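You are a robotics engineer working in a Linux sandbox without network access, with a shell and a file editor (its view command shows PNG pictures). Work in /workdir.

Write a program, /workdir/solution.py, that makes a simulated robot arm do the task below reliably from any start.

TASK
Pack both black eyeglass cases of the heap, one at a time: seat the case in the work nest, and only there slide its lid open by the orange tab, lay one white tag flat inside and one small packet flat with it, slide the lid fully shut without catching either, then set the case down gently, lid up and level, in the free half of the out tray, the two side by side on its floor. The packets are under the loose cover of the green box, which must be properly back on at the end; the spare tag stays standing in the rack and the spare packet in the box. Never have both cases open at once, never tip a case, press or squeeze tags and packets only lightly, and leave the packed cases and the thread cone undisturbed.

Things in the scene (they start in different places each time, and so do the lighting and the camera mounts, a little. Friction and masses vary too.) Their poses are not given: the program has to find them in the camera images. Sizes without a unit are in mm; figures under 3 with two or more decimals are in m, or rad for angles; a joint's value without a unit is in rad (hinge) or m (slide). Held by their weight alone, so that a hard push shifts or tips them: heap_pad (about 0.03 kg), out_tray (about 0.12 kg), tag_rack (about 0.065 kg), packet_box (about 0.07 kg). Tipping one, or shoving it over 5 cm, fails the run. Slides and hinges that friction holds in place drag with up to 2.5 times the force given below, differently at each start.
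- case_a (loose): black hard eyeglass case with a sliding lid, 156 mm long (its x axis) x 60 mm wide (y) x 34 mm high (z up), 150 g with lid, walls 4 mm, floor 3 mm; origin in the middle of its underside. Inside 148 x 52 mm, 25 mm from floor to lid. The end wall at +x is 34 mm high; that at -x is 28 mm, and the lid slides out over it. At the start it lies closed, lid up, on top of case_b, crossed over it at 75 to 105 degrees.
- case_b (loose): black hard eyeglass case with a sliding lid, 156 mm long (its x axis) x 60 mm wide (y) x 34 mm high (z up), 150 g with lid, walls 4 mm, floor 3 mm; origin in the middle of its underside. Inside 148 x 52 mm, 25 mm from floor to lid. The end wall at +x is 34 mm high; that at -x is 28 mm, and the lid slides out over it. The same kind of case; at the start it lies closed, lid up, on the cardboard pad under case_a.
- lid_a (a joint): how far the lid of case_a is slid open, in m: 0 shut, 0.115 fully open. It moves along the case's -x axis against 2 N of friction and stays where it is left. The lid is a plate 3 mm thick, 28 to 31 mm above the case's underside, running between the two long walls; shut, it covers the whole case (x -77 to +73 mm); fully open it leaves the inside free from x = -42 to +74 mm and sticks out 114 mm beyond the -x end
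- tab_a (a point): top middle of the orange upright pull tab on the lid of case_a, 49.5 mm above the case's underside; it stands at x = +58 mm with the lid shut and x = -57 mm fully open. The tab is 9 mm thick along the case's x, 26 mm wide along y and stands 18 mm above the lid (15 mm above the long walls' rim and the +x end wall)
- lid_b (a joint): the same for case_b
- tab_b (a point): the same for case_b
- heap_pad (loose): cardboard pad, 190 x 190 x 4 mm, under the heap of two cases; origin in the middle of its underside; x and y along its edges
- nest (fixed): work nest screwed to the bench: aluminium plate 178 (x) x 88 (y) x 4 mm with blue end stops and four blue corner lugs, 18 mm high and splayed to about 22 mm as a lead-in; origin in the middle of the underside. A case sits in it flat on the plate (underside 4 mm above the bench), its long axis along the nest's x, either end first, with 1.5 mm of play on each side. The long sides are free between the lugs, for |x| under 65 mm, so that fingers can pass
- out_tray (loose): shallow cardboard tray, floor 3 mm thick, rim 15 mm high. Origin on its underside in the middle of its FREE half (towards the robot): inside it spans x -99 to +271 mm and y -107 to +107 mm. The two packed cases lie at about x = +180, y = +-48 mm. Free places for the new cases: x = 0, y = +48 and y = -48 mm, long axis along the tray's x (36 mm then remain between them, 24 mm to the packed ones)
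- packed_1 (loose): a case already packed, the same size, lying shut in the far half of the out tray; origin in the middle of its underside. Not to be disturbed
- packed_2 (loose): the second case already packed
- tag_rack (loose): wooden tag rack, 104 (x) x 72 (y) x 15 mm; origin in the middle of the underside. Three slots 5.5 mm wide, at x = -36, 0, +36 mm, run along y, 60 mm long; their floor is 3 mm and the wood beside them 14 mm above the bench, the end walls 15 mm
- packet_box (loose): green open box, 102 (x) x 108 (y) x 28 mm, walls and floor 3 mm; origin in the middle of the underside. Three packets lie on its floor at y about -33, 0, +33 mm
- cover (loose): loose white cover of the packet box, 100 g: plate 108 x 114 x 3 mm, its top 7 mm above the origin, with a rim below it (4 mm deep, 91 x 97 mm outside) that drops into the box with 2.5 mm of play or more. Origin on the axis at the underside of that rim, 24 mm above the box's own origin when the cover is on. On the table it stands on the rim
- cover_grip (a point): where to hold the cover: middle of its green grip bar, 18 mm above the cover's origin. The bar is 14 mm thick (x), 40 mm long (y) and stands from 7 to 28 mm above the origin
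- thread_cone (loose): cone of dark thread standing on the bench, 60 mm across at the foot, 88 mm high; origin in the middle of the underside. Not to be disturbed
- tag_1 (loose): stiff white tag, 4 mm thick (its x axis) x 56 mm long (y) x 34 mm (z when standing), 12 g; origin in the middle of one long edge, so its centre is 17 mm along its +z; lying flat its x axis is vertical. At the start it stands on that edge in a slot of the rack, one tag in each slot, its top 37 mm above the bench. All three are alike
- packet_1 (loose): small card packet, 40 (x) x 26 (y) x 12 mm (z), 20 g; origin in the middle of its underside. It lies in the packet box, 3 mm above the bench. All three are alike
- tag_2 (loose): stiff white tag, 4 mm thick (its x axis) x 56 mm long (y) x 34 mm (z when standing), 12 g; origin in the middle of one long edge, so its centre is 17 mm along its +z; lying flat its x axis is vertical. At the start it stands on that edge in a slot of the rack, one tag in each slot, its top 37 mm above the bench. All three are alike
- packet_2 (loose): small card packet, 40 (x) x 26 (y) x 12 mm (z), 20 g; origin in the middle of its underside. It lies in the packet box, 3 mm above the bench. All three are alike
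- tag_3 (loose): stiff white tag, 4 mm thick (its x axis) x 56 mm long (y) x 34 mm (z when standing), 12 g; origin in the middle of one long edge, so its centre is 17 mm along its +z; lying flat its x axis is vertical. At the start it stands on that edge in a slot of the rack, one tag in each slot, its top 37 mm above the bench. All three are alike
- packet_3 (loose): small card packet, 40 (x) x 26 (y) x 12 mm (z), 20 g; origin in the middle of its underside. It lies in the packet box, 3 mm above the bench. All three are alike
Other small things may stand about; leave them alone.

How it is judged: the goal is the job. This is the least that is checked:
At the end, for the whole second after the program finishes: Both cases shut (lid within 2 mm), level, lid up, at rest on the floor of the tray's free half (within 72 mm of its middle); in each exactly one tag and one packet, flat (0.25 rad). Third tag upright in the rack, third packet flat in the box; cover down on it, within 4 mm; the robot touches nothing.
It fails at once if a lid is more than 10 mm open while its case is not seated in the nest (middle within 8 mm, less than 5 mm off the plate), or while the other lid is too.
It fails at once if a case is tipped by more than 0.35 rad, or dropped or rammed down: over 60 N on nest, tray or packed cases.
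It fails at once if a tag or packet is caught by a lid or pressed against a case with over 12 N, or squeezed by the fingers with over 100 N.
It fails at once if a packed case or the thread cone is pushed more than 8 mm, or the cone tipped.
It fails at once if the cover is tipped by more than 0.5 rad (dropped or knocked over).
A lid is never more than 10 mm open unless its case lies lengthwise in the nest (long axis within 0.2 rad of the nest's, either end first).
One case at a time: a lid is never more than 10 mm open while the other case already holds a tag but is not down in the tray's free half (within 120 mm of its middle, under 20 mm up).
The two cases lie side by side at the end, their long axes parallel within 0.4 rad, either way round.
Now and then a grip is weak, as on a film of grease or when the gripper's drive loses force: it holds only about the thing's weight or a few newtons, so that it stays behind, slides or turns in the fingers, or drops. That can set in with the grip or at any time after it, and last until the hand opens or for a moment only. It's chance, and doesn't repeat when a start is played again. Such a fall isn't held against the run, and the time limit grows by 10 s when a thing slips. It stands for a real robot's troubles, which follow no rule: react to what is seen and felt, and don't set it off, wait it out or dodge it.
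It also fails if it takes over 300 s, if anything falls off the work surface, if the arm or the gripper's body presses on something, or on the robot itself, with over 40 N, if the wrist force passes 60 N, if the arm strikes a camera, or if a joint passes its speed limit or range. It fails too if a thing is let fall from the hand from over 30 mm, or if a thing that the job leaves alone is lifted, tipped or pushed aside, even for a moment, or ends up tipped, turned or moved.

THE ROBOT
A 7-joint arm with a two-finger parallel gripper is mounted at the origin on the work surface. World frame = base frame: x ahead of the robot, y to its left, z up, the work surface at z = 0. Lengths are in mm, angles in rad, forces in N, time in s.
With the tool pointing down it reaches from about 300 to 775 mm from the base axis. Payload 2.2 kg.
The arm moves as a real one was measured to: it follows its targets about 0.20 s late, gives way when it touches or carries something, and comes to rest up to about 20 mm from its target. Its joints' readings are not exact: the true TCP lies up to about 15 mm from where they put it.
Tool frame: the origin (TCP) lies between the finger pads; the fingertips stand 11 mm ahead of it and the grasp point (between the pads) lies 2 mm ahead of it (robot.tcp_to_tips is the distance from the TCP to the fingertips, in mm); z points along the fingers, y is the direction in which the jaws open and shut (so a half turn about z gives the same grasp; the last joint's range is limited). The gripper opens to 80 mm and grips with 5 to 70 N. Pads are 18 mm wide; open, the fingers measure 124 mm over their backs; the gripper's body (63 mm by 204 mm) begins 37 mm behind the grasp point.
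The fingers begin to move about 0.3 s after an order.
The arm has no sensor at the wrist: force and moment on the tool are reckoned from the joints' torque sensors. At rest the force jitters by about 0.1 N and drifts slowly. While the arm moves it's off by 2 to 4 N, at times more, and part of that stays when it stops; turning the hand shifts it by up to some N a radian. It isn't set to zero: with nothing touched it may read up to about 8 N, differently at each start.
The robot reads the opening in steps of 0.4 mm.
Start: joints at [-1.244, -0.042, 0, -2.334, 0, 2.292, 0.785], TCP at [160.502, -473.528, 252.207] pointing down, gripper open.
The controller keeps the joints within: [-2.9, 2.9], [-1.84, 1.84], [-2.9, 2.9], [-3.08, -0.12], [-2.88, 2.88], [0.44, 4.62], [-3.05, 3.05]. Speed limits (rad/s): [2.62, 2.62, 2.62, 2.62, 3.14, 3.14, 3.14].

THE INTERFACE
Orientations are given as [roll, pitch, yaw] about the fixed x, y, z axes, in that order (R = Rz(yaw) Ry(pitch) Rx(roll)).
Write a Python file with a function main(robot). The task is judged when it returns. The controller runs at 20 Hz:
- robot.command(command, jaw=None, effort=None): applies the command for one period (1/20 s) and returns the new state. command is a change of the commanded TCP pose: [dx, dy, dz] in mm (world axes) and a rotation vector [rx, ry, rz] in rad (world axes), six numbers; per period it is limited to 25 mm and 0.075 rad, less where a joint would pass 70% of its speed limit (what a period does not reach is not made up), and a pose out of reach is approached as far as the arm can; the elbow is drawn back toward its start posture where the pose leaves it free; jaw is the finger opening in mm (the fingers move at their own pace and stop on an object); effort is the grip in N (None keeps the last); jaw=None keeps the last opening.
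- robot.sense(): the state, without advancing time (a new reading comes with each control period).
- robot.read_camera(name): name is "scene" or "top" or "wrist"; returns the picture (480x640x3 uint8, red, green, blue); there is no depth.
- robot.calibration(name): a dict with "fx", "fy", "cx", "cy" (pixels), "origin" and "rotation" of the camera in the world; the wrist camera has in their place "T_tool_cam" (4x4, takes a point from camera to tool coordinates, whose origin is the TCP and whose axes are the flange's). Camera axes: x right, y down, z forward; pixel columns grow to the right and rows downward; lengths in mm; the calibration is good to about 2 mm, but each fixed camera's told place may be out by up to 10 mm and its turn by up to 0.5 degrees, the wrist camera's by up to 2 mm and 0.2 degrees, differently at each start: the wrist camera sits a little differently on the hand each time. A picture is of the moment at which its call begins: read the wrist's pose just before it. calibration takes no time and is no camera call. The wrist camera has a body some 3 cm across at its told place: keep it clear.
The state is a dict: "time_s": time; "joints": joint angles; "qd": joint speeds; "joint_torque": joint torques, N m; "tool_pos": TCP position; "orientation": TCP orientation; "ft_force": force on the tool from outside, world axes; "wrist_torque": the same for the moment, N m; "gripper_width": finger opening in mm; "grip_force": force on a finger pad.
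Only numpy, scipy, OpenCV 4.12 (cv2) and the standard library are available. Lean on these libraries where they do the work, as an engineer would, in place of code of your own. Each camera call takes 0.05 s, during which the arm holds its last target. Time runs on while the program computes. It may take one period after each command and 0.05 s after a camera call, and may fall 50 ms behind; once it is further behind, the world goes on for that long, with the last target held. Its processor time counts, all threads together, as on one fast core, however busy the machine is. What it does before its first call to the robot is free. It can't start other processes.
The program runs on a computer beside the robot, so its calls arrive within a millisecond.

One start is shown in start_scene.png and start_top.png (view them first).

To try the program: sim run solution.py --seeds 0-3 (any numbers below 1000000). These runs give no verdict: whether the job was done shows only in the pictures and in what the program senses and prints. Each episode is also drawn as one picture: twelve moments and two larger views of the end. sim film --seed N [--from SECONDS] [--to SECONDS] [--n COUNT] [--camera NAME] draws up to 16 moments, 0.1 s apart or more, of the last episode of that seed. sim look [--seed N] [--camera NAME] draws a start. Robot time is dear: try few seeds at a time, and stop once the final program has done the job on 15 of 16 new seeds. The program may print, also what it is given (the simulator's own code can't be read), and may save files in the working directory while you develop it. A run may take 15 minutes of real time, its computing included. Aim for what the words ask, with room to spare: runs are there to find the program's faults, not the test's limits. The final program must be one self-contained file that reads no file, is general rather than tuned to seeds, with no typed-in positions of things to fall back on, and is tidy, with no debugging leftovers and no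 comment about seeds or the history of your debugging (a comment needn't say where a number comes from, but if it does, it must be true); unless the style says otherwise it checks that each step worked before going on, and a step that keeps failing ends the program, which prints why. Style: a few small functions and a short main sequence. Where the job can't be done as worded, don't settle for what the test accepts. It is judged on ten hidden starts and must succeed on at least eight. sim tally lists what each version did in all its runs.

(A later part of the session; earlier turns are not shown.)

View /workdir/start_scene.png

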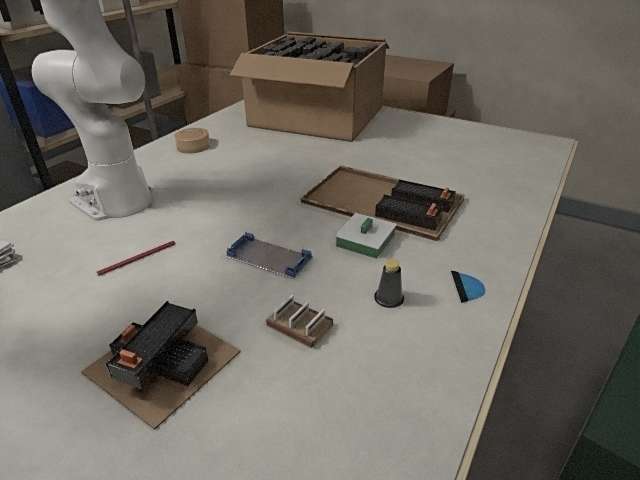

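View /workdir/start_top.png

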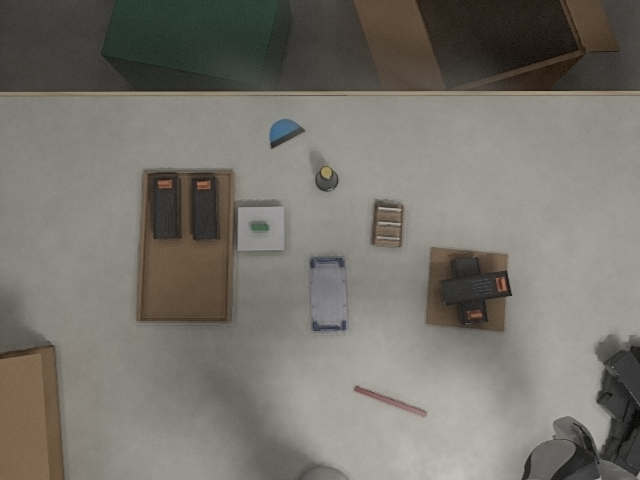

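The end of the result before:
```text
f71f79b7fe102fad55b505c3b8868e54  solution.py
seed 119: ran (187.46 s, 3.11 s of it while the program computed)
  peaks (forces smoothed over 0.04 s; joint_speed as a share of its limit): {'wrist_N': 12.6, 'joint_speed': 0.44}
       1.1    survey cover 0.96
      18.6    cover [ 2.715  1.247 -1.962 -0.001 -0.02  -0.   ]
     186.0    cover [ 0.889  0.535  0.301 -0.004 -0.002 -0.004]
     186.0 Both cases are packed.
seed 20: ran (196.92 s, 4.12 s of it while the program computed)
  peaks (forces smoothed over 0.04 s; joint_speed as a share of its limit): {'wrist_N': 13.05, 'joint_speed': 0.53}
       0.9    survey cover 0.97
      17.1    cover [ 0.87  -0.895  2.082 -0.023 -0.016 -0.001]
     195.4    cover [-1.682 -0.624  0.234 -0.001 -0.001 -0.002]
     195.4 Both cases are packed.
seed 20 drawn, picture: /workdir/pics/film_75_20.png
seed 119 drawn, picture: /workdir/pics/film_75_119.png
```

```bash
cd /workdir && sim run solution.py --seeds 130-133; sim run solution.py --seeds 134-137
```

```text
seed 130: ran (188.29 s, 1.94 s of it while the program computed)
  peaks (forces smoothed over 0.04 s; joint_speed as a share of its limit): {'wrist_N': 15.74, 'joint_speed': 0.53}
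  printed:
    Both cases are packed.
seed 131: ran (185.75 s, 2.0 s of it while the program computed)
  peaks (forces smoothed over 0.04 s; joint_speed as a share of its limit): {'wrist_N': 13.81, 'joint_speed': 0.46}
  printed:
    Both cases are packed.
seed 132: ran (198.51 s, 2.66 s of it while the program computed)
  peaks (forces smoothed over 0.04 s; joint_speed as a share of its limit): {'wrist_N': 13.27, 'joint_speed': 0.49}
  printed:
    putting the cover back: the grip has gone weak
    Both cases are packed.
seed 133: ran (197.61 s, 3.21 s of it while the program computed)
  peaks (forces smoothed over 0.04 s; joint_speed as a share of its limit): {'wrist_N': 13.45, 'joint_speed': 0.44}
  printed:
    laying in the tag: the grip has gone weak
    Both cases are packed.
seed 130 drawn, picture: /workdir/pics/film_79_130.png
seed 131 drawn, picture: /workdir/pics/film_79_131.png
seed 132 drawn, picture: /workdir/pics/film_79_132.png
seed 133 drawn, picture: /workdir/pics/film_79_133.png
4 run
seed 134: ran (185.7 s, 2.0 s of it while the program computed)
  peaks (forces smoothed over 0.04 s; joint_speed as a share of its limit): {'wrist_N': 10.41, 'joint_speed': 0.55}
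  printed:
    Both cases are packed.
seed 135: ran (185.89 s, 2.09 s of it while the program computed)
  peaks (forces smoothed over 0.04 s; joint_speed as a share of its limit): {'wrist_N': 13.12, 'joint_speed': 0.45}
  printed:
    Both cases are packed.
seed 136: ran (196.83 s, 3.08 s of it while the program computed)
  peaks (forces smoothed over 0.04 s; joint_speed as a share of its limit): {'wrist_N': 11.64, 'joint_speed': 0.47}
  printed:
    putting the case in the tray: the grip has gone weak
    Both cases are packed.
seed 137: ran (211.11 s, 4.01 s of it while the program computed)
  peaks (forces smoothed over 0.04 s; joint_speed as a share of its limit): {'wrist_N': 11.41, 'joint_speed': 0.51}
  printed:
    putting the case in the tray: the grip has gone weak
    putting the cover back: the grip has gone weak
    Both cases are packed.
seed 134 drawn, picture: /workdir/pics/film_83_134.png
seed 135 drawn, picture: /workdir/pics/film_83_135.png
seed 136 drawn, picture: /workdir/pics/film_83_136.png
seed 137 drawn, picture: /workdir/pics/film_83_137.png
4 run
```

```bash
cd /workdir && sim run solution.py --seeds 138-141; sim run solution.py --seeds 142-145
```

```text
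seed 138: ran (184.17 s, 2.08 s of it while the program computed)
  peaks (forces smoothed over 0.04 s; joint_speed as a share of its limit): {'wrist_N': 13.5, 'joint_speed': 0.46}
  printed:
    Both cases are packed.
seed 139: ran (186.26 s, 2.06 s of it while the program computed)
  peaks (forces smoothed over 0.04 s; joint_speed as a share of its limit): {'wrist_N': 12.78, 'joint_speed': 0.5}
  printed:
    Both cases are packed.
seed 140: ran (184.26 s, 1.96 s of it while the program computed)
  peaks (forces smoothed over 0.04 s; joint_speed as a share of its limit): {'wrist_N': 13.84, 'joint_speed': 0.45}
  printed:
    Both cases are packed.
seed 141: ran (197.66 s, 2.86 s of it while the program computed)
  peaks (forces smoothed over 0.04 s; joint_speed as a share of its limit): {'wrist_N': 12.9, 'joint_speed': 0.5}
  printed:
    putting the cover back: the grip has gone weak
    Both cases are packed.
seed 138 drawn, picture: /workdir/pics/film_87_138.png
seed 139 drawn, picture: /workdir/pics/film_87_139.png
seed 140 drawn, picture: /workdir/pics/film_87_140.png
seed 141 drawn, picture: /workdir/pics/film_87_141.png
4 run
seed 142: ran (194.96 s, 3.16 s of it while the program computed)
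  peaks (forces smoothed over 0.04 s; joint_speed as a share of its limit): {'wrist_N': 10.88, 'joint_speed': 0.53}
  printed:
    seating the case: the grip has gone weak
    Both cases are packed.
seed 143: ran (187.97 s, 1.87 s of it while the program computed)
  peaks (forces smoothed over 0.04 s; joint_speed as a share of its limit): {'wrist_N': 12.73, 'joint_speed': 0.47}
  printed:
    Both cases are packed.
seed 144: ran (183.02 s, 1.87 s of it while the program computed)
  peaks (forces smoothed over 0.04 s; joint_speed as a share of its limit): {'wrist_N': 13.04, 'joint_speed': 0.54}
  printed:
    Both cases are packed.
seed 145: ran (110.71 s, 3.91 s of it while the program computed)
  peaks (forces smoothed over 0.04 s; joint_speed as a share of its limit): {'wrist_N': 9.29, 'joint_speed': 0.46}
  printed:
    seating the case: the grip has gone weak
    laying in the tag: the grip has gone weak
    laying in the tag: the fingers closed to 61.4 mm instead of 56 mm
    laying in the tag: the fingers closed to 37.4 mm instead of 34 mm
    laying in the tag: the fingers closed to 61.4 mm instead of 56 mm
    laying in the tag: the fingers closed to 18.9 mm instead of 34 mm
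    laying in the tag: the fingers closed to 61.4 mm instead of 56 mm
    Stopped: laying in the tag failed 6 times
seed 142 drawn, picture: /workdir/pics/film_91_142.png
seed 143 drawn, picture: /workdir/pics/film_91_143.png
seed 144 drawn, picture: /workdir/pics/film_91_144.png
seed 145 drawn, picture: /workdir/pics/film_91_145.png
4 run
```

```bash
cd /workdir && md5sum solution.py; sim film --seed 145 --from 58 --to 88 --n 16 --camera wrist; python3 - <<'E'
import cv2,glob,numpy as np
I=[]
for s in range(130,146):
    f=sorted(glob.glob(f'pics/film_*_{s}.png'))[-1];im=cv2.imread(f)[675:,600:][80:360,60:540].copy()
    cv2.putText(im,str(s),(5,270),0,.8,(0,255,255),2);I.append(im)
cv2.imwrite('m.png',np.vstack([np.hstack(I[i:i+4]) for i in range(0,16,4)]))
E
sim tally | tail -15
```

View /workdir/m.png

```text
f71f79b7fe102fad55b505c3b8868e54  solution.py
picture: /workdir/pics/part_4_145.png
versions 1-7: 30 runs
version 8, dev.py: 5 runs, on seeds 1-5; peak wrist force 11 N, highest fall 3 mm, largest shift of a thing to be left alone 1 mm
version 9, dev.py: 1 runs, on seeds 6; peak wrist force 6 N, highest fall 32 mm, largest shift of a thing to be left alone 0 mm
version 10, dev.py: 4 runs, on seeds 6-9; peak wrist force 12 N, highest fall 39 mm, largest shift of a thing to be left alone 0 mm
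version 11, dev.py: 4 runs, on seeds 10-13; peak wrist force 28 N, highest fall 44 mm, largest shift of a thing to be left alone 0 mm
version 12, dev.py: 4 runs, on seeds 20-23; peak wrist force 15 N, highest fall 1 mm, largest shift of a thing to be left alone 9 mm
version 13, dev.py: 4 runs, on seeds 24-27; peak wrist force 19 N, highest fall 40 mm, largest shift of a thing to be left alone 1 mm
version 14, solution.py: 4 runs, on seeds 100-103; peak wrist force 13 N, highest fall 1 mm, largest shift of a thing to be left alone 9 mm
version 15, dev.py: 4 runs, on seeds 100,104-106; peak wrist force 14 N, highest fall 2 mm, largest shift of a thing to be left alone 1 mm
version 16, solution.py: 12 runs, on seeds 110-121; peak wrist force 14 N, highest fall 3 mm, largest shift of a thing to be left alone 1 mm
version 17, dev.py: 1 runs, on seeds 119; peak wrist force 14 N, highest fall 2 mm, largest shift of a thing to be left alone 0 mm
version 18, dev.py: 2 runs, on seeds 20,119; peak wrist force 13 N, highest fall 4 mm, largest shift of a thing to be left alone 0 mm
version 19, solution.py as it stands: 16 runs, on seeds 130-145; peak wrist force 16 N, highest fall 4 mm, largest shift of a thing to be left alone 5 mm
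```

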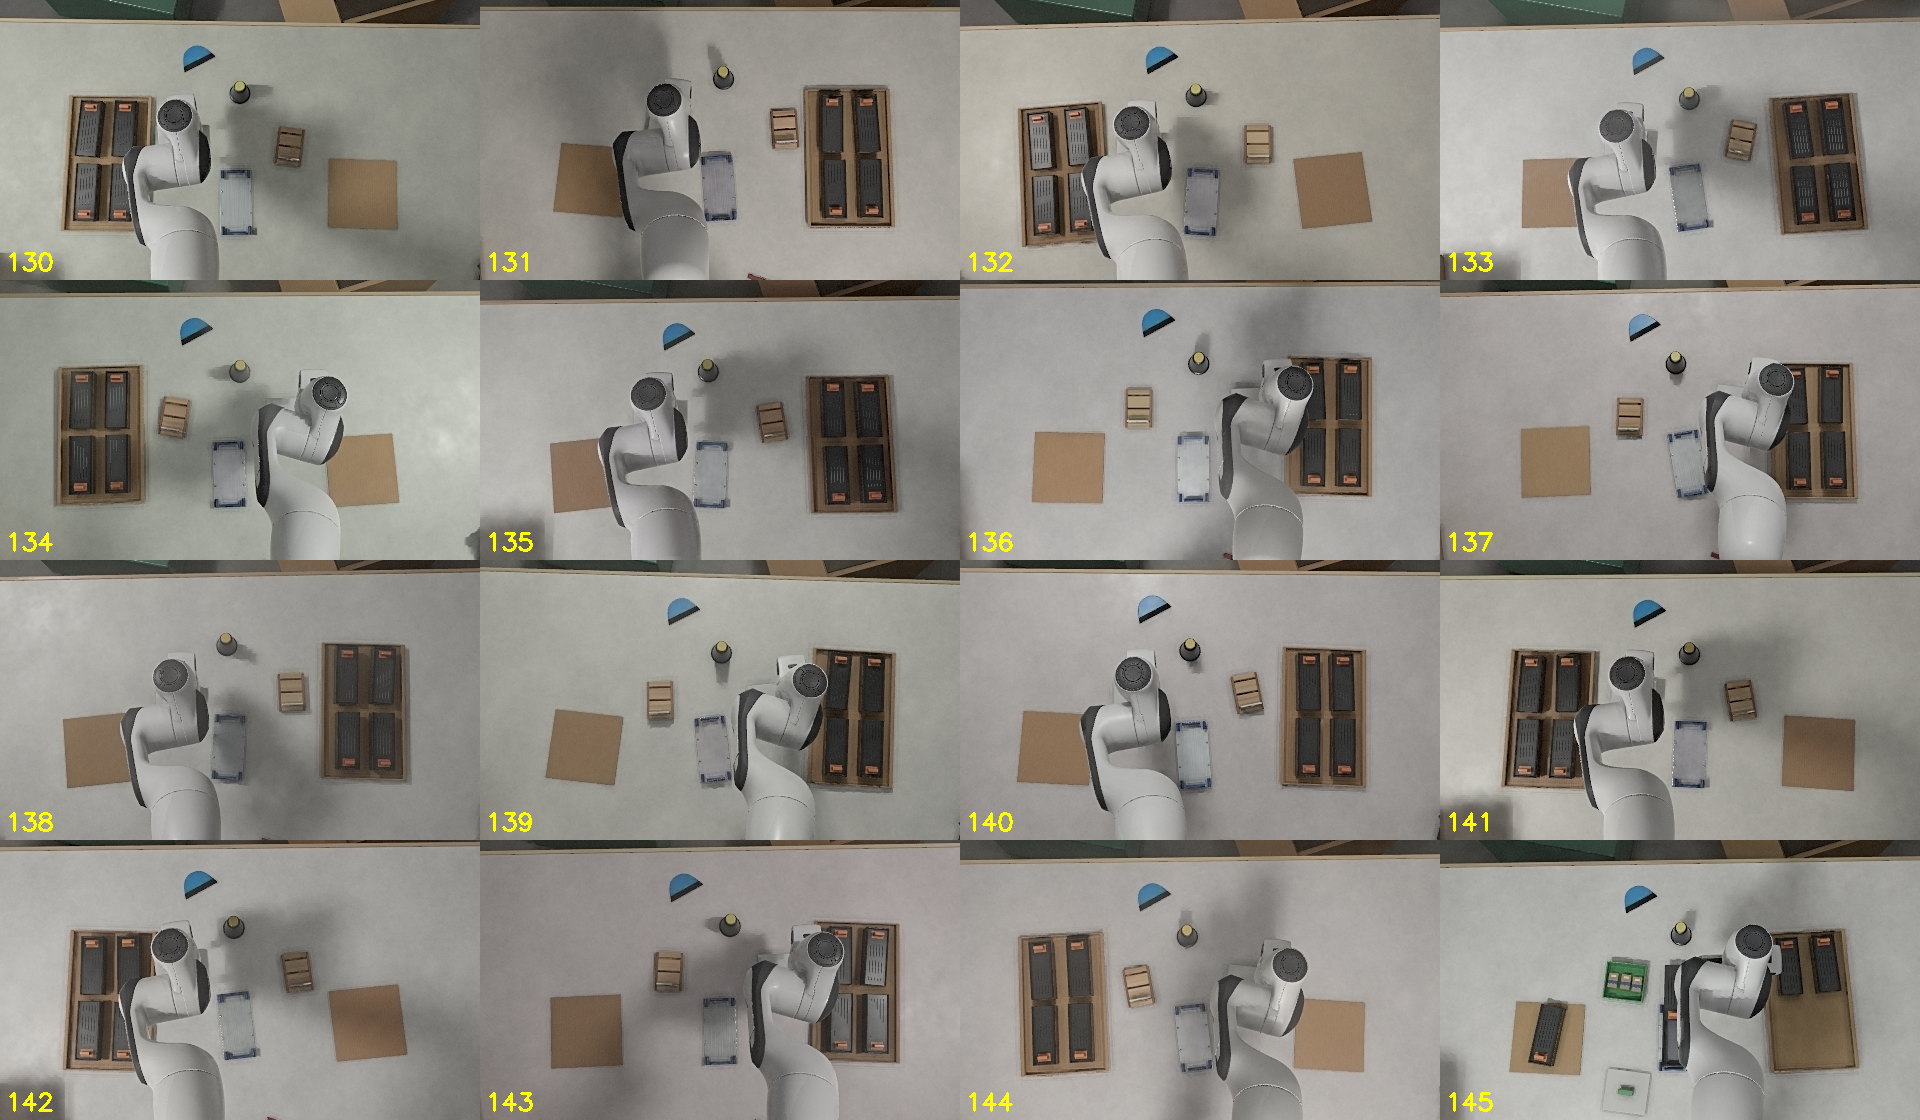

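```bash
cd /workdir && for s in 21 22 23 101 102 103 145; do p=$(sim look --seed $s --camera top | sed 's/picture: //'); cp $p /tmp/l_$s.png; done; python3 - <<'E'
import cv2,glob,numpy as np
I=[]
for s in (21,22,23,101,102,103,145):
    f=sorted(glob.glob(f'pics/film_*_{s}.png'))[-1];e=cv2.imread(f)[675:,600:];b=cv2.resize(cv2.imread(f'/tmp/l_{s}.png'),e.shape[1::-1],interpolation=cv2.INTER_AREA)
    g=lambda a:cv2.cvtColor(a,6)
    im=np.dstack([g(e),g(e),g(b)])[90:420,60:540];im=cv2.resize(im,None,fx=1.35,fy=1.35,interpolation=2)
    cv2.putText(im,str(s),(5,30),0,.8,(0,255,255),2);I.append(im)
I+=[I[0]*0]*2
cv2.imwrite('m.png',np.vstack([np.hstack(I[i:i+3]) for i in range(0,9,3)]))
E
sim tally | head -20; sim --help 2>&1 | head -30
```

View /workdir/m.png

View /workdir/pics/part_4_145.png

```text
versions 1-7: 30 runs
version 8, dev.py: 5 runs, on seeds 1-5; peak wrist force 11 N, highest fall 3 mm, largest shift of a thing to be left alone 1 mm
version 9, dev.py: 1 runs, on seeds 6; peak wrist force 6 N, highest fall 32 mm, largest shift of a thing to be left alone 0 mm
version 10, dev.py: 4 runs, on seeds 6-9; peak wrist force 12 N, highest fall 39 mm, largest shift of a thing to be left alone 0 mm
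version 11, dev.py: 4 runs, on seeds 10-13; peak wrist force 28 N, highest fall 44 mm, largest shift of a thing to be left alone 0 mm
version 12, dev.py: 4 runs, on seeds 20-23; peak wrist force 15 N, highest fall 1 mm, largest shift of a thing to be left alone 9 mm
version 13, dev.py: 4 runs, on seeds 24-27; peak wrist force 19 N, highest fall 40 mm, largest shift of a thing to be left alone 1 mm
version 14, solution.py: 4 runs, on seeds 100-103; peak wrist force 13 N, highest fall 1 mm, largest shift of a thing to be left alone 9 mm
version 15, dev.py: 4 runs, on seeds 100,104-106; peak wrist force 14 N, highest fall 2 mm, largest shift of a thing to be left alone 1 mm
version 16, solution.py: 12 runs, on seeds 110-121; peak wrist force 14 N, highest fall 3 mm, largest shift of a thing to be left alone 1 mm
version 17, dev.py: 1 runs, on seeds 119; peak wrist force 14 N, highest fall 2 mm, largest shift of a thing to be left alone 0 mm
version 18, dev.py: 2 runs, on seeds 20,119; peak wrist force 13 N, highest fall 4 mm, largest shift of a thing to be left alone 0 mm
version 19, solution.py as it stands: 16 runs, on seeds 130-145; peak wrist force 16 N, highest fall 4 mm, largest shift of a thing to be left alone 5 mm
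usage: sim [-h] {run,look,film,tally} ...

positional arguments:
  {run,look,film,tally}

options:
  -h, --help            show this help message and exit
```

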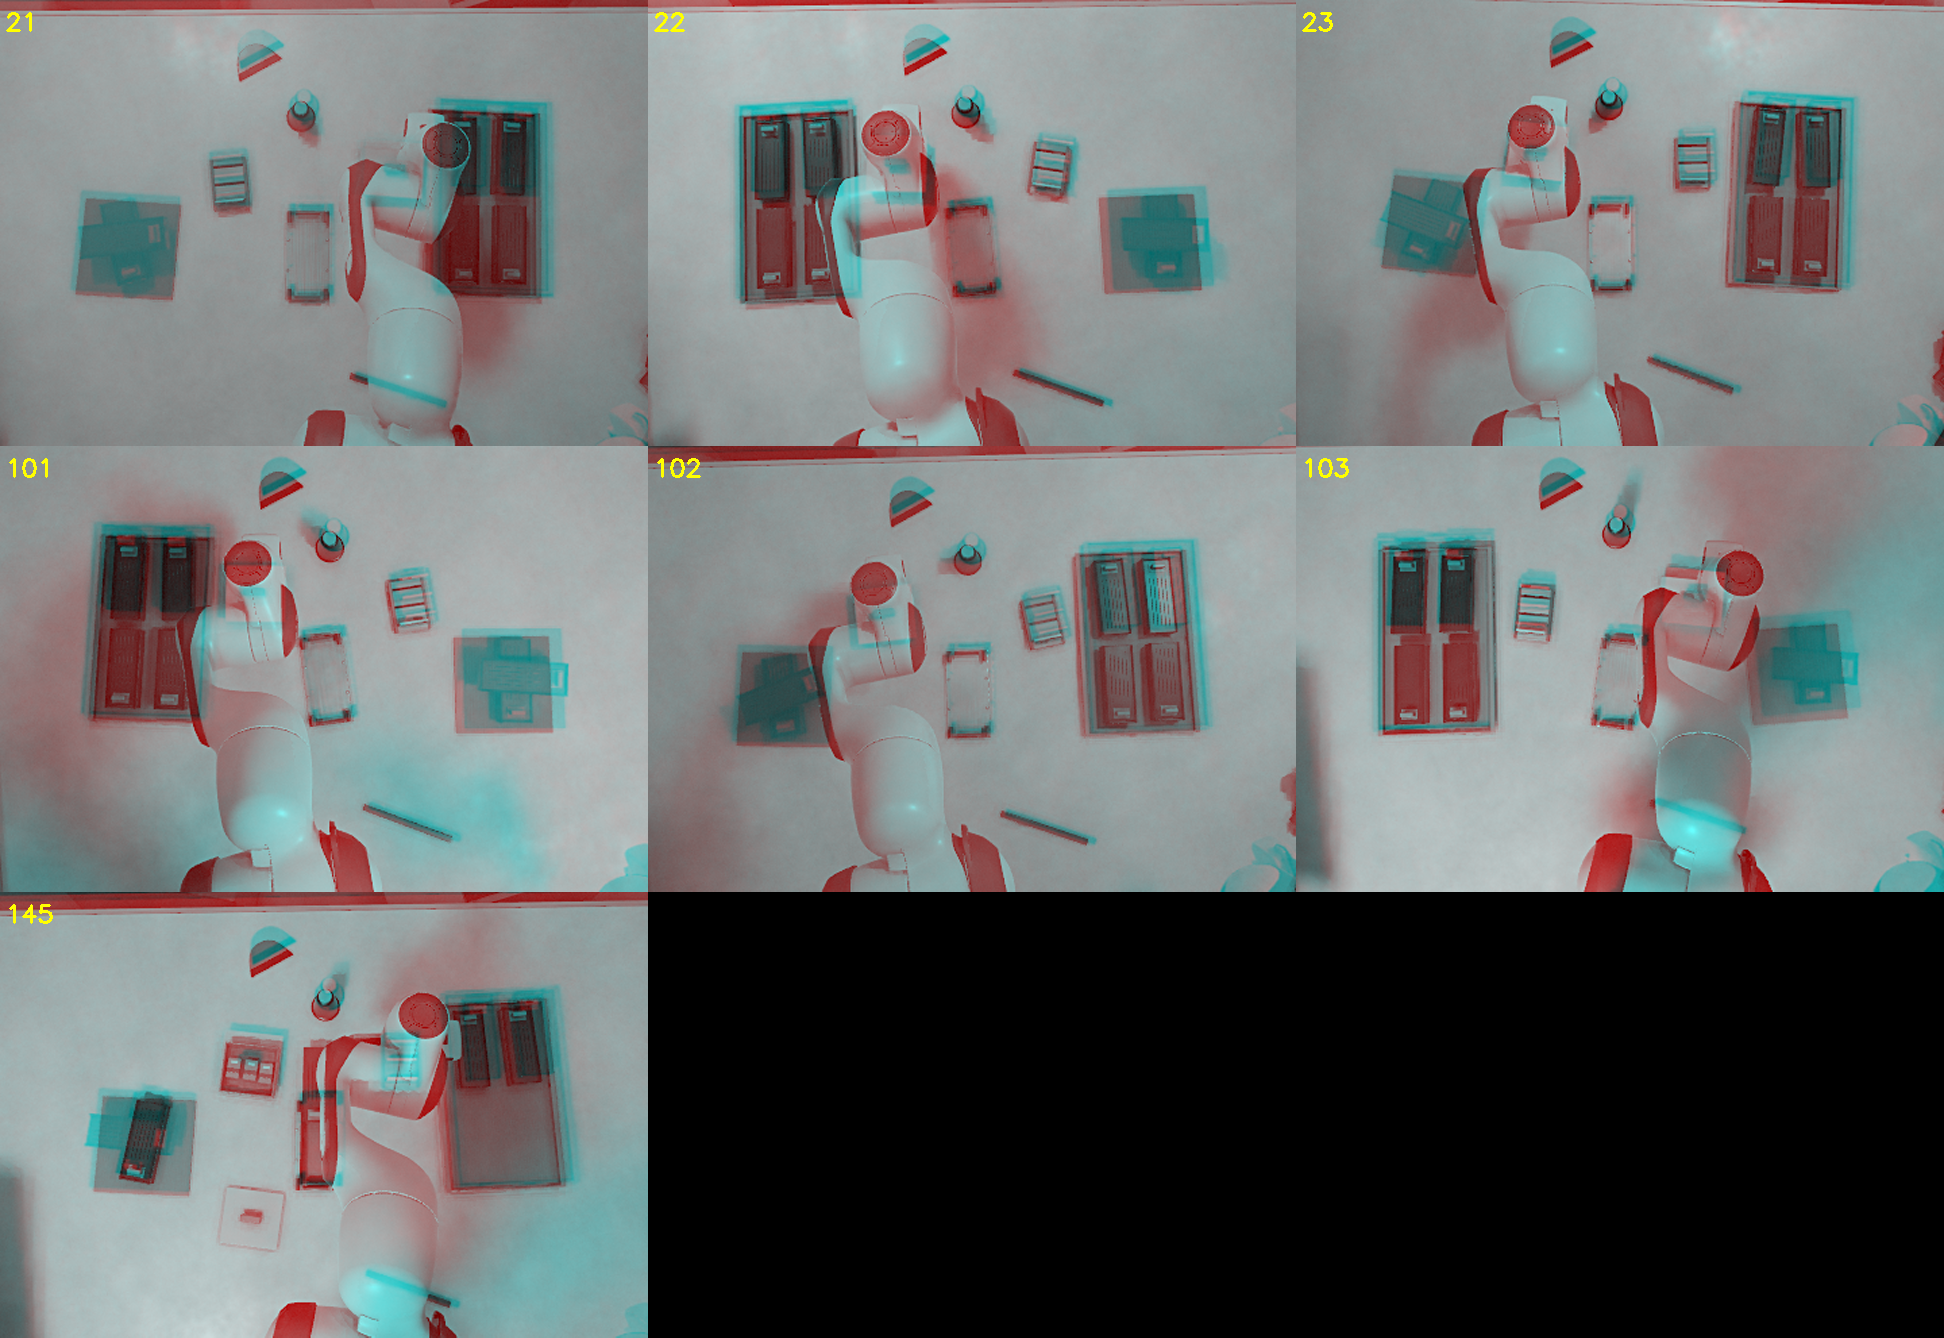

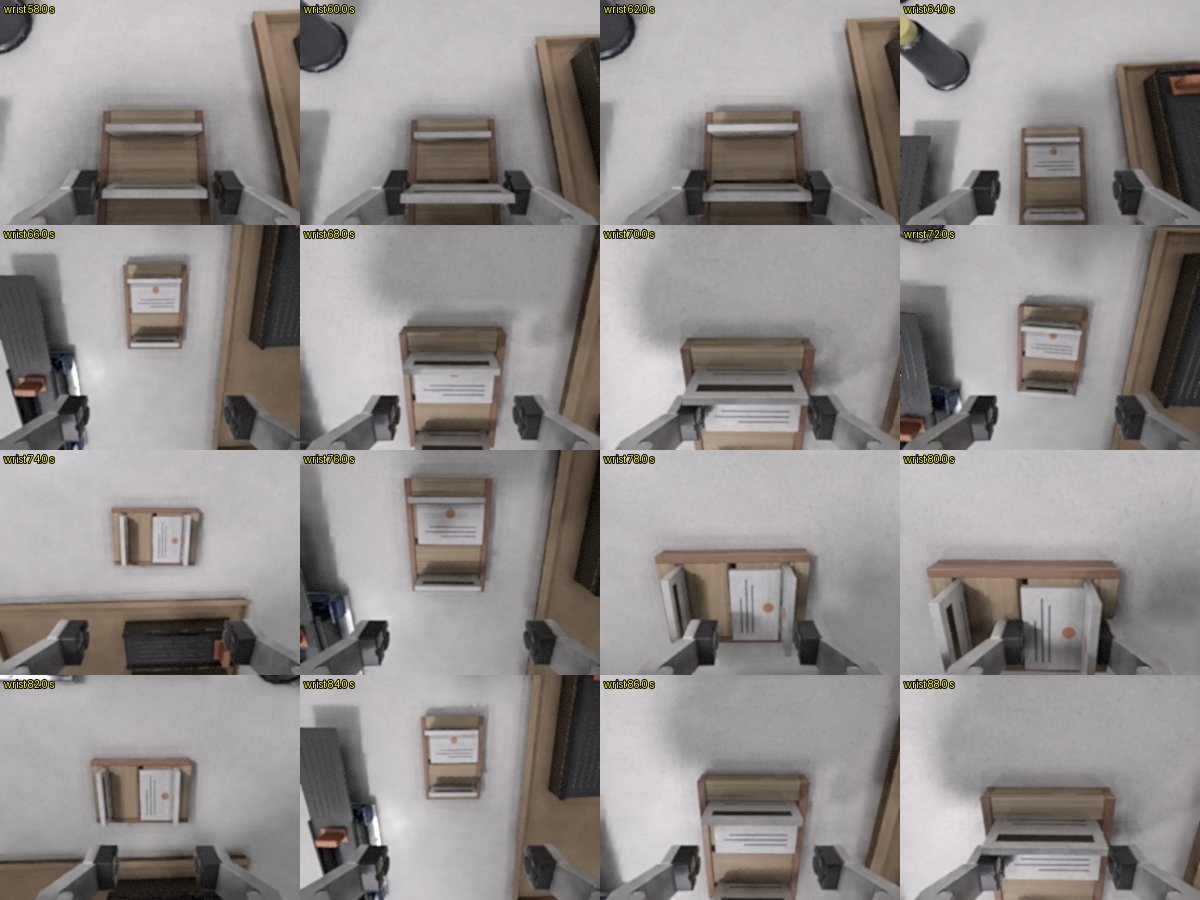

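```bash
cd /workdir && for st in 21:186 22:217 23:194 101:185 102:195 103:205 145:110; do s=${st%:*}; t=${st#*:}; p=$(sim film --seed $s --from 0 --to $t --n 2 --camera top | sed 's/picture: //'); cp $p /tmp/f_$s.png; done; python3 - <<'E'
import cv2,glob,numpy as np
I=[]
for s in (21,22,23,101,102,103,145):
    a=cv2.imread(f'/tmp/f_{s}.png');print(a.shape);w=a.shape[1]//2 if a.shape[0]>300 else 300
    b,e=a[:,:w],a[:,w:2*w];g=lambda a:cv2.cvtColor(a,6)
    im=np.dstack([g(e),g(e),g(b)]);h=im.shape[0];im=cv2.resize(im[int(.2*h):int(.93*h),int(.1*w):int(.9*w)],(648,445),interpolation=2)
    cv2.putText(im,str(s),(5,30),0,.8,(0,255,255),2);I.append(im)
I+=[I[0]*0]*2
cv2.imwrite('m.png',np.vstack([np.hstack(I[i:i+3]) for i in range(0,9,3)]))
E
```

View /workdir/m.png

```text
(450, 1200, 3)
(450, 1200, 3)
(450, 1200, 3)
(450, 1200, 3)
(450, 1200, 3)
(450, 1200, 3)
(450, 1200, 3)
```

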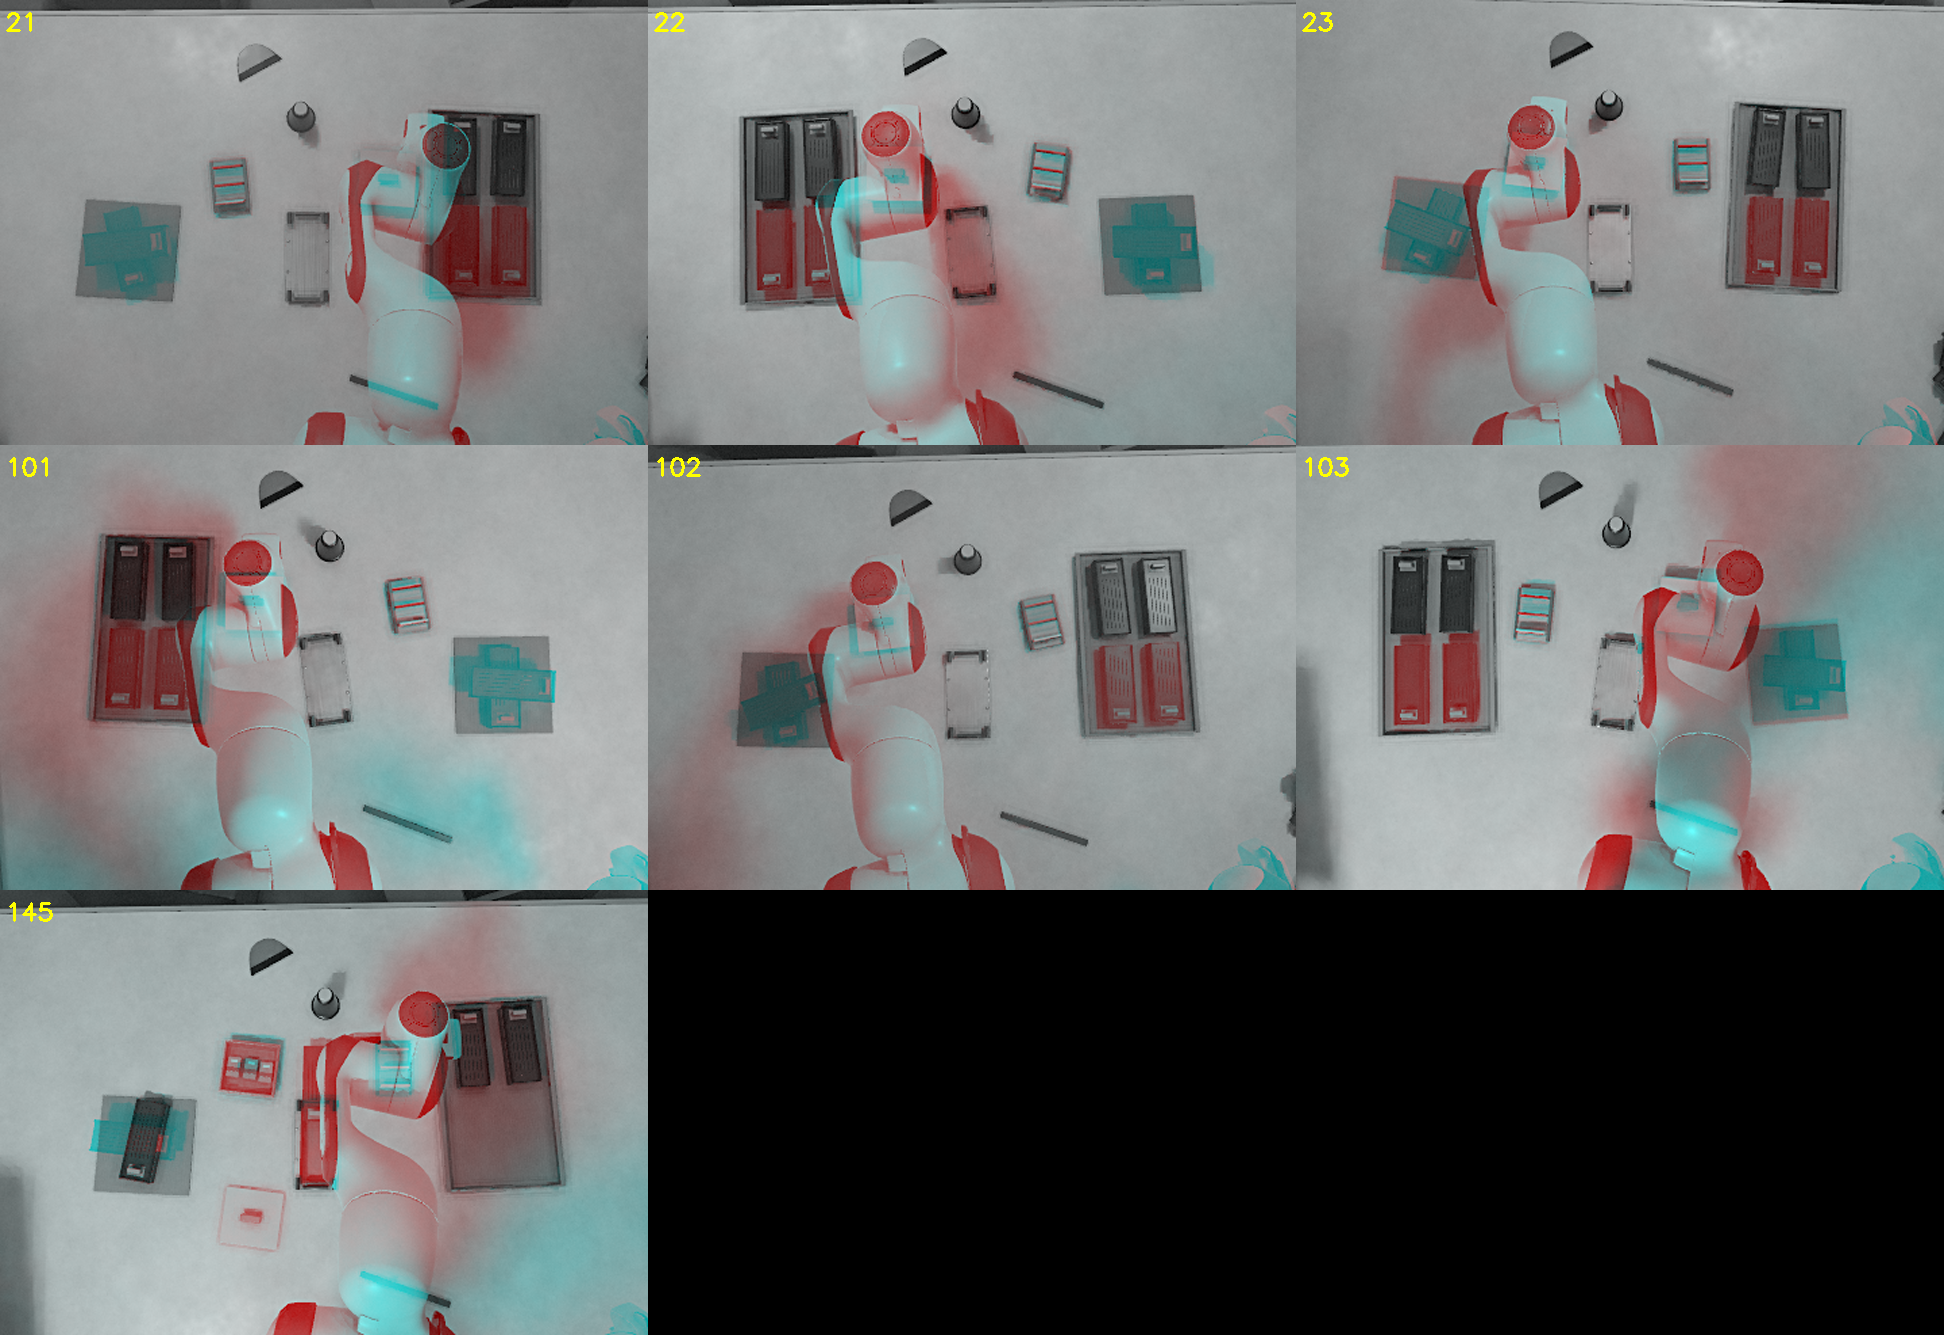

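```bash
cd /workdir && for st in 142:194; do s=${st%:*}; t=${st#*:}; p=$(sim film --seed $s --from 0 --to $t --n 2 --camera top | sed 's/picture: //'); cp $p /tmp/f_$s.png; done; python3 - <<'E'
import cv2,glob,numpy as np
I=[]
for s,(x,y) in ((23,(160,255)),(103,(435,255)),(142,(440,265)),(145,(165,275))):
    a=cv2.imread(f'/tmp/f_{s}.png');b,e=a[:,:600],a[:,600:];g=lambda a:np.clip((a[...,2].astype(float)-a[...,0])*5+30,0,255).astype(np.uint8)
    im=cv2.resize(np.dstack([g(e),g(e),g(b)])[y-60:y+60,x-60:x+60],(480,480),interpolation=2);cv2.putText(im,str(s),(5,30),0,.8,(0,255,255),2);I.append(im)
W=[]
for s in range(130,146):
    f=sorted(glob.glob(f'pics/film_*_{s}.png'))[-1];im=cv2.resize(cv2.imread(f)[675:,:600],(240,180),interpolation=3);cv2.putText(im,str(s),(5,20),0,.6,(0,255,255),2);W.append(im)
cv2.imwrite('m.png',np.vstack([np.hstack(I),np.hstack(W[:8]),np.hstack(W[8:])]))
E
grep -n -i -E "note\(|debug|seed|open\(" solution.py; wc -l solution.py
```

View /workdir/m.png

```text
956 solution.py
```

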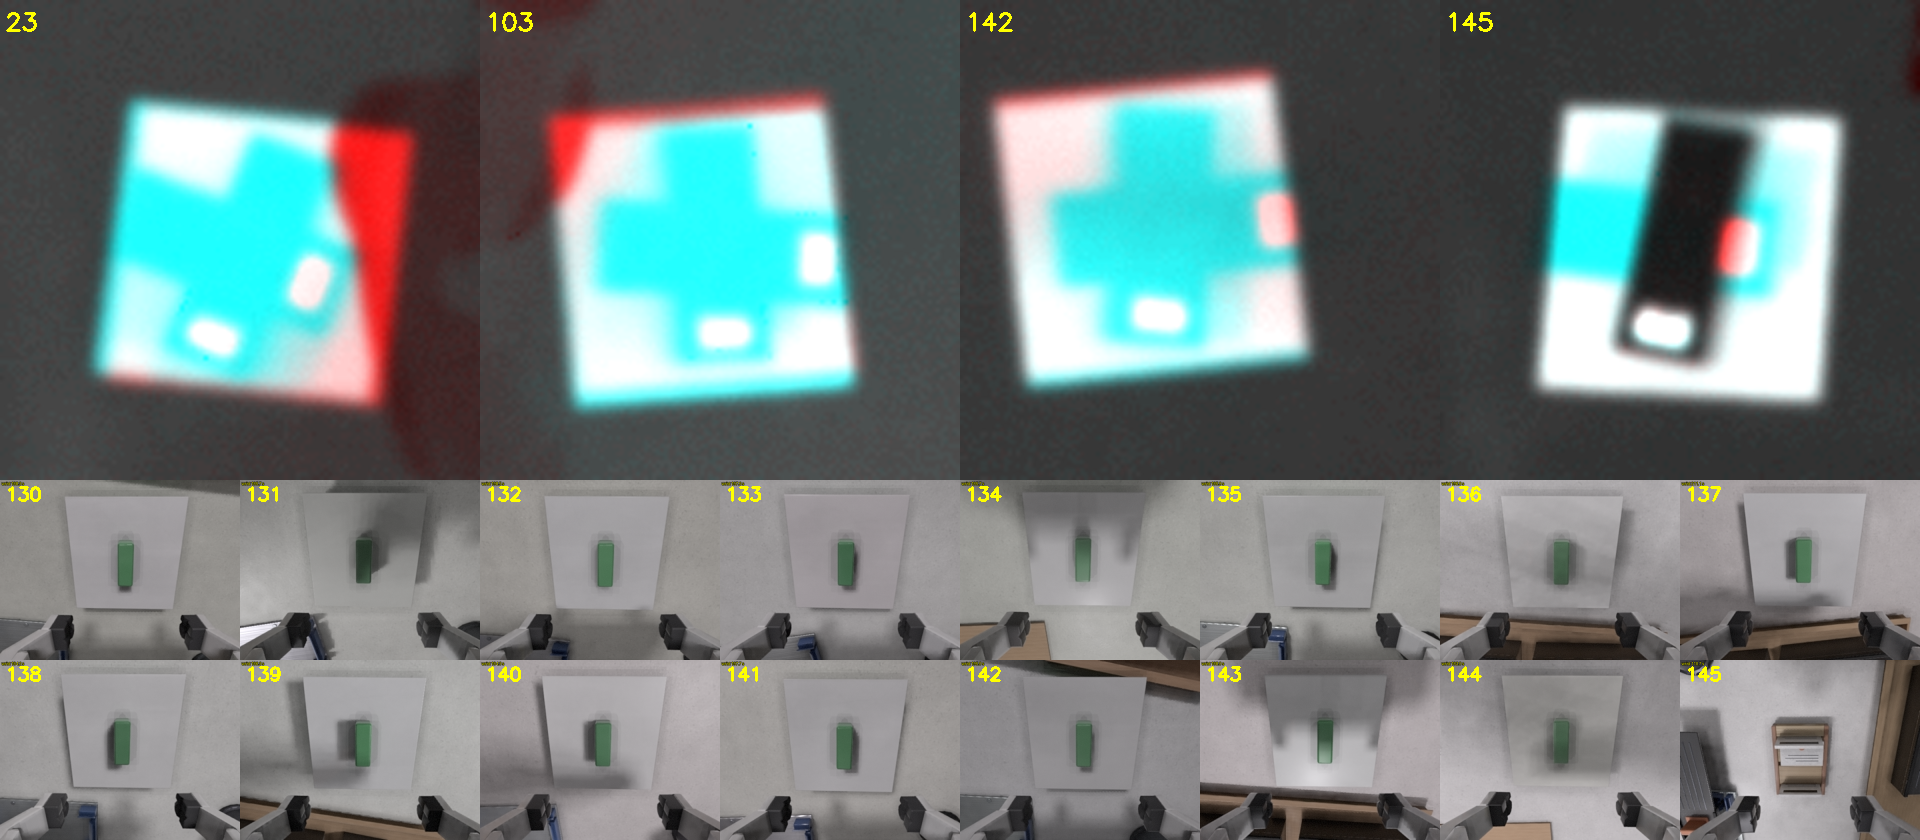

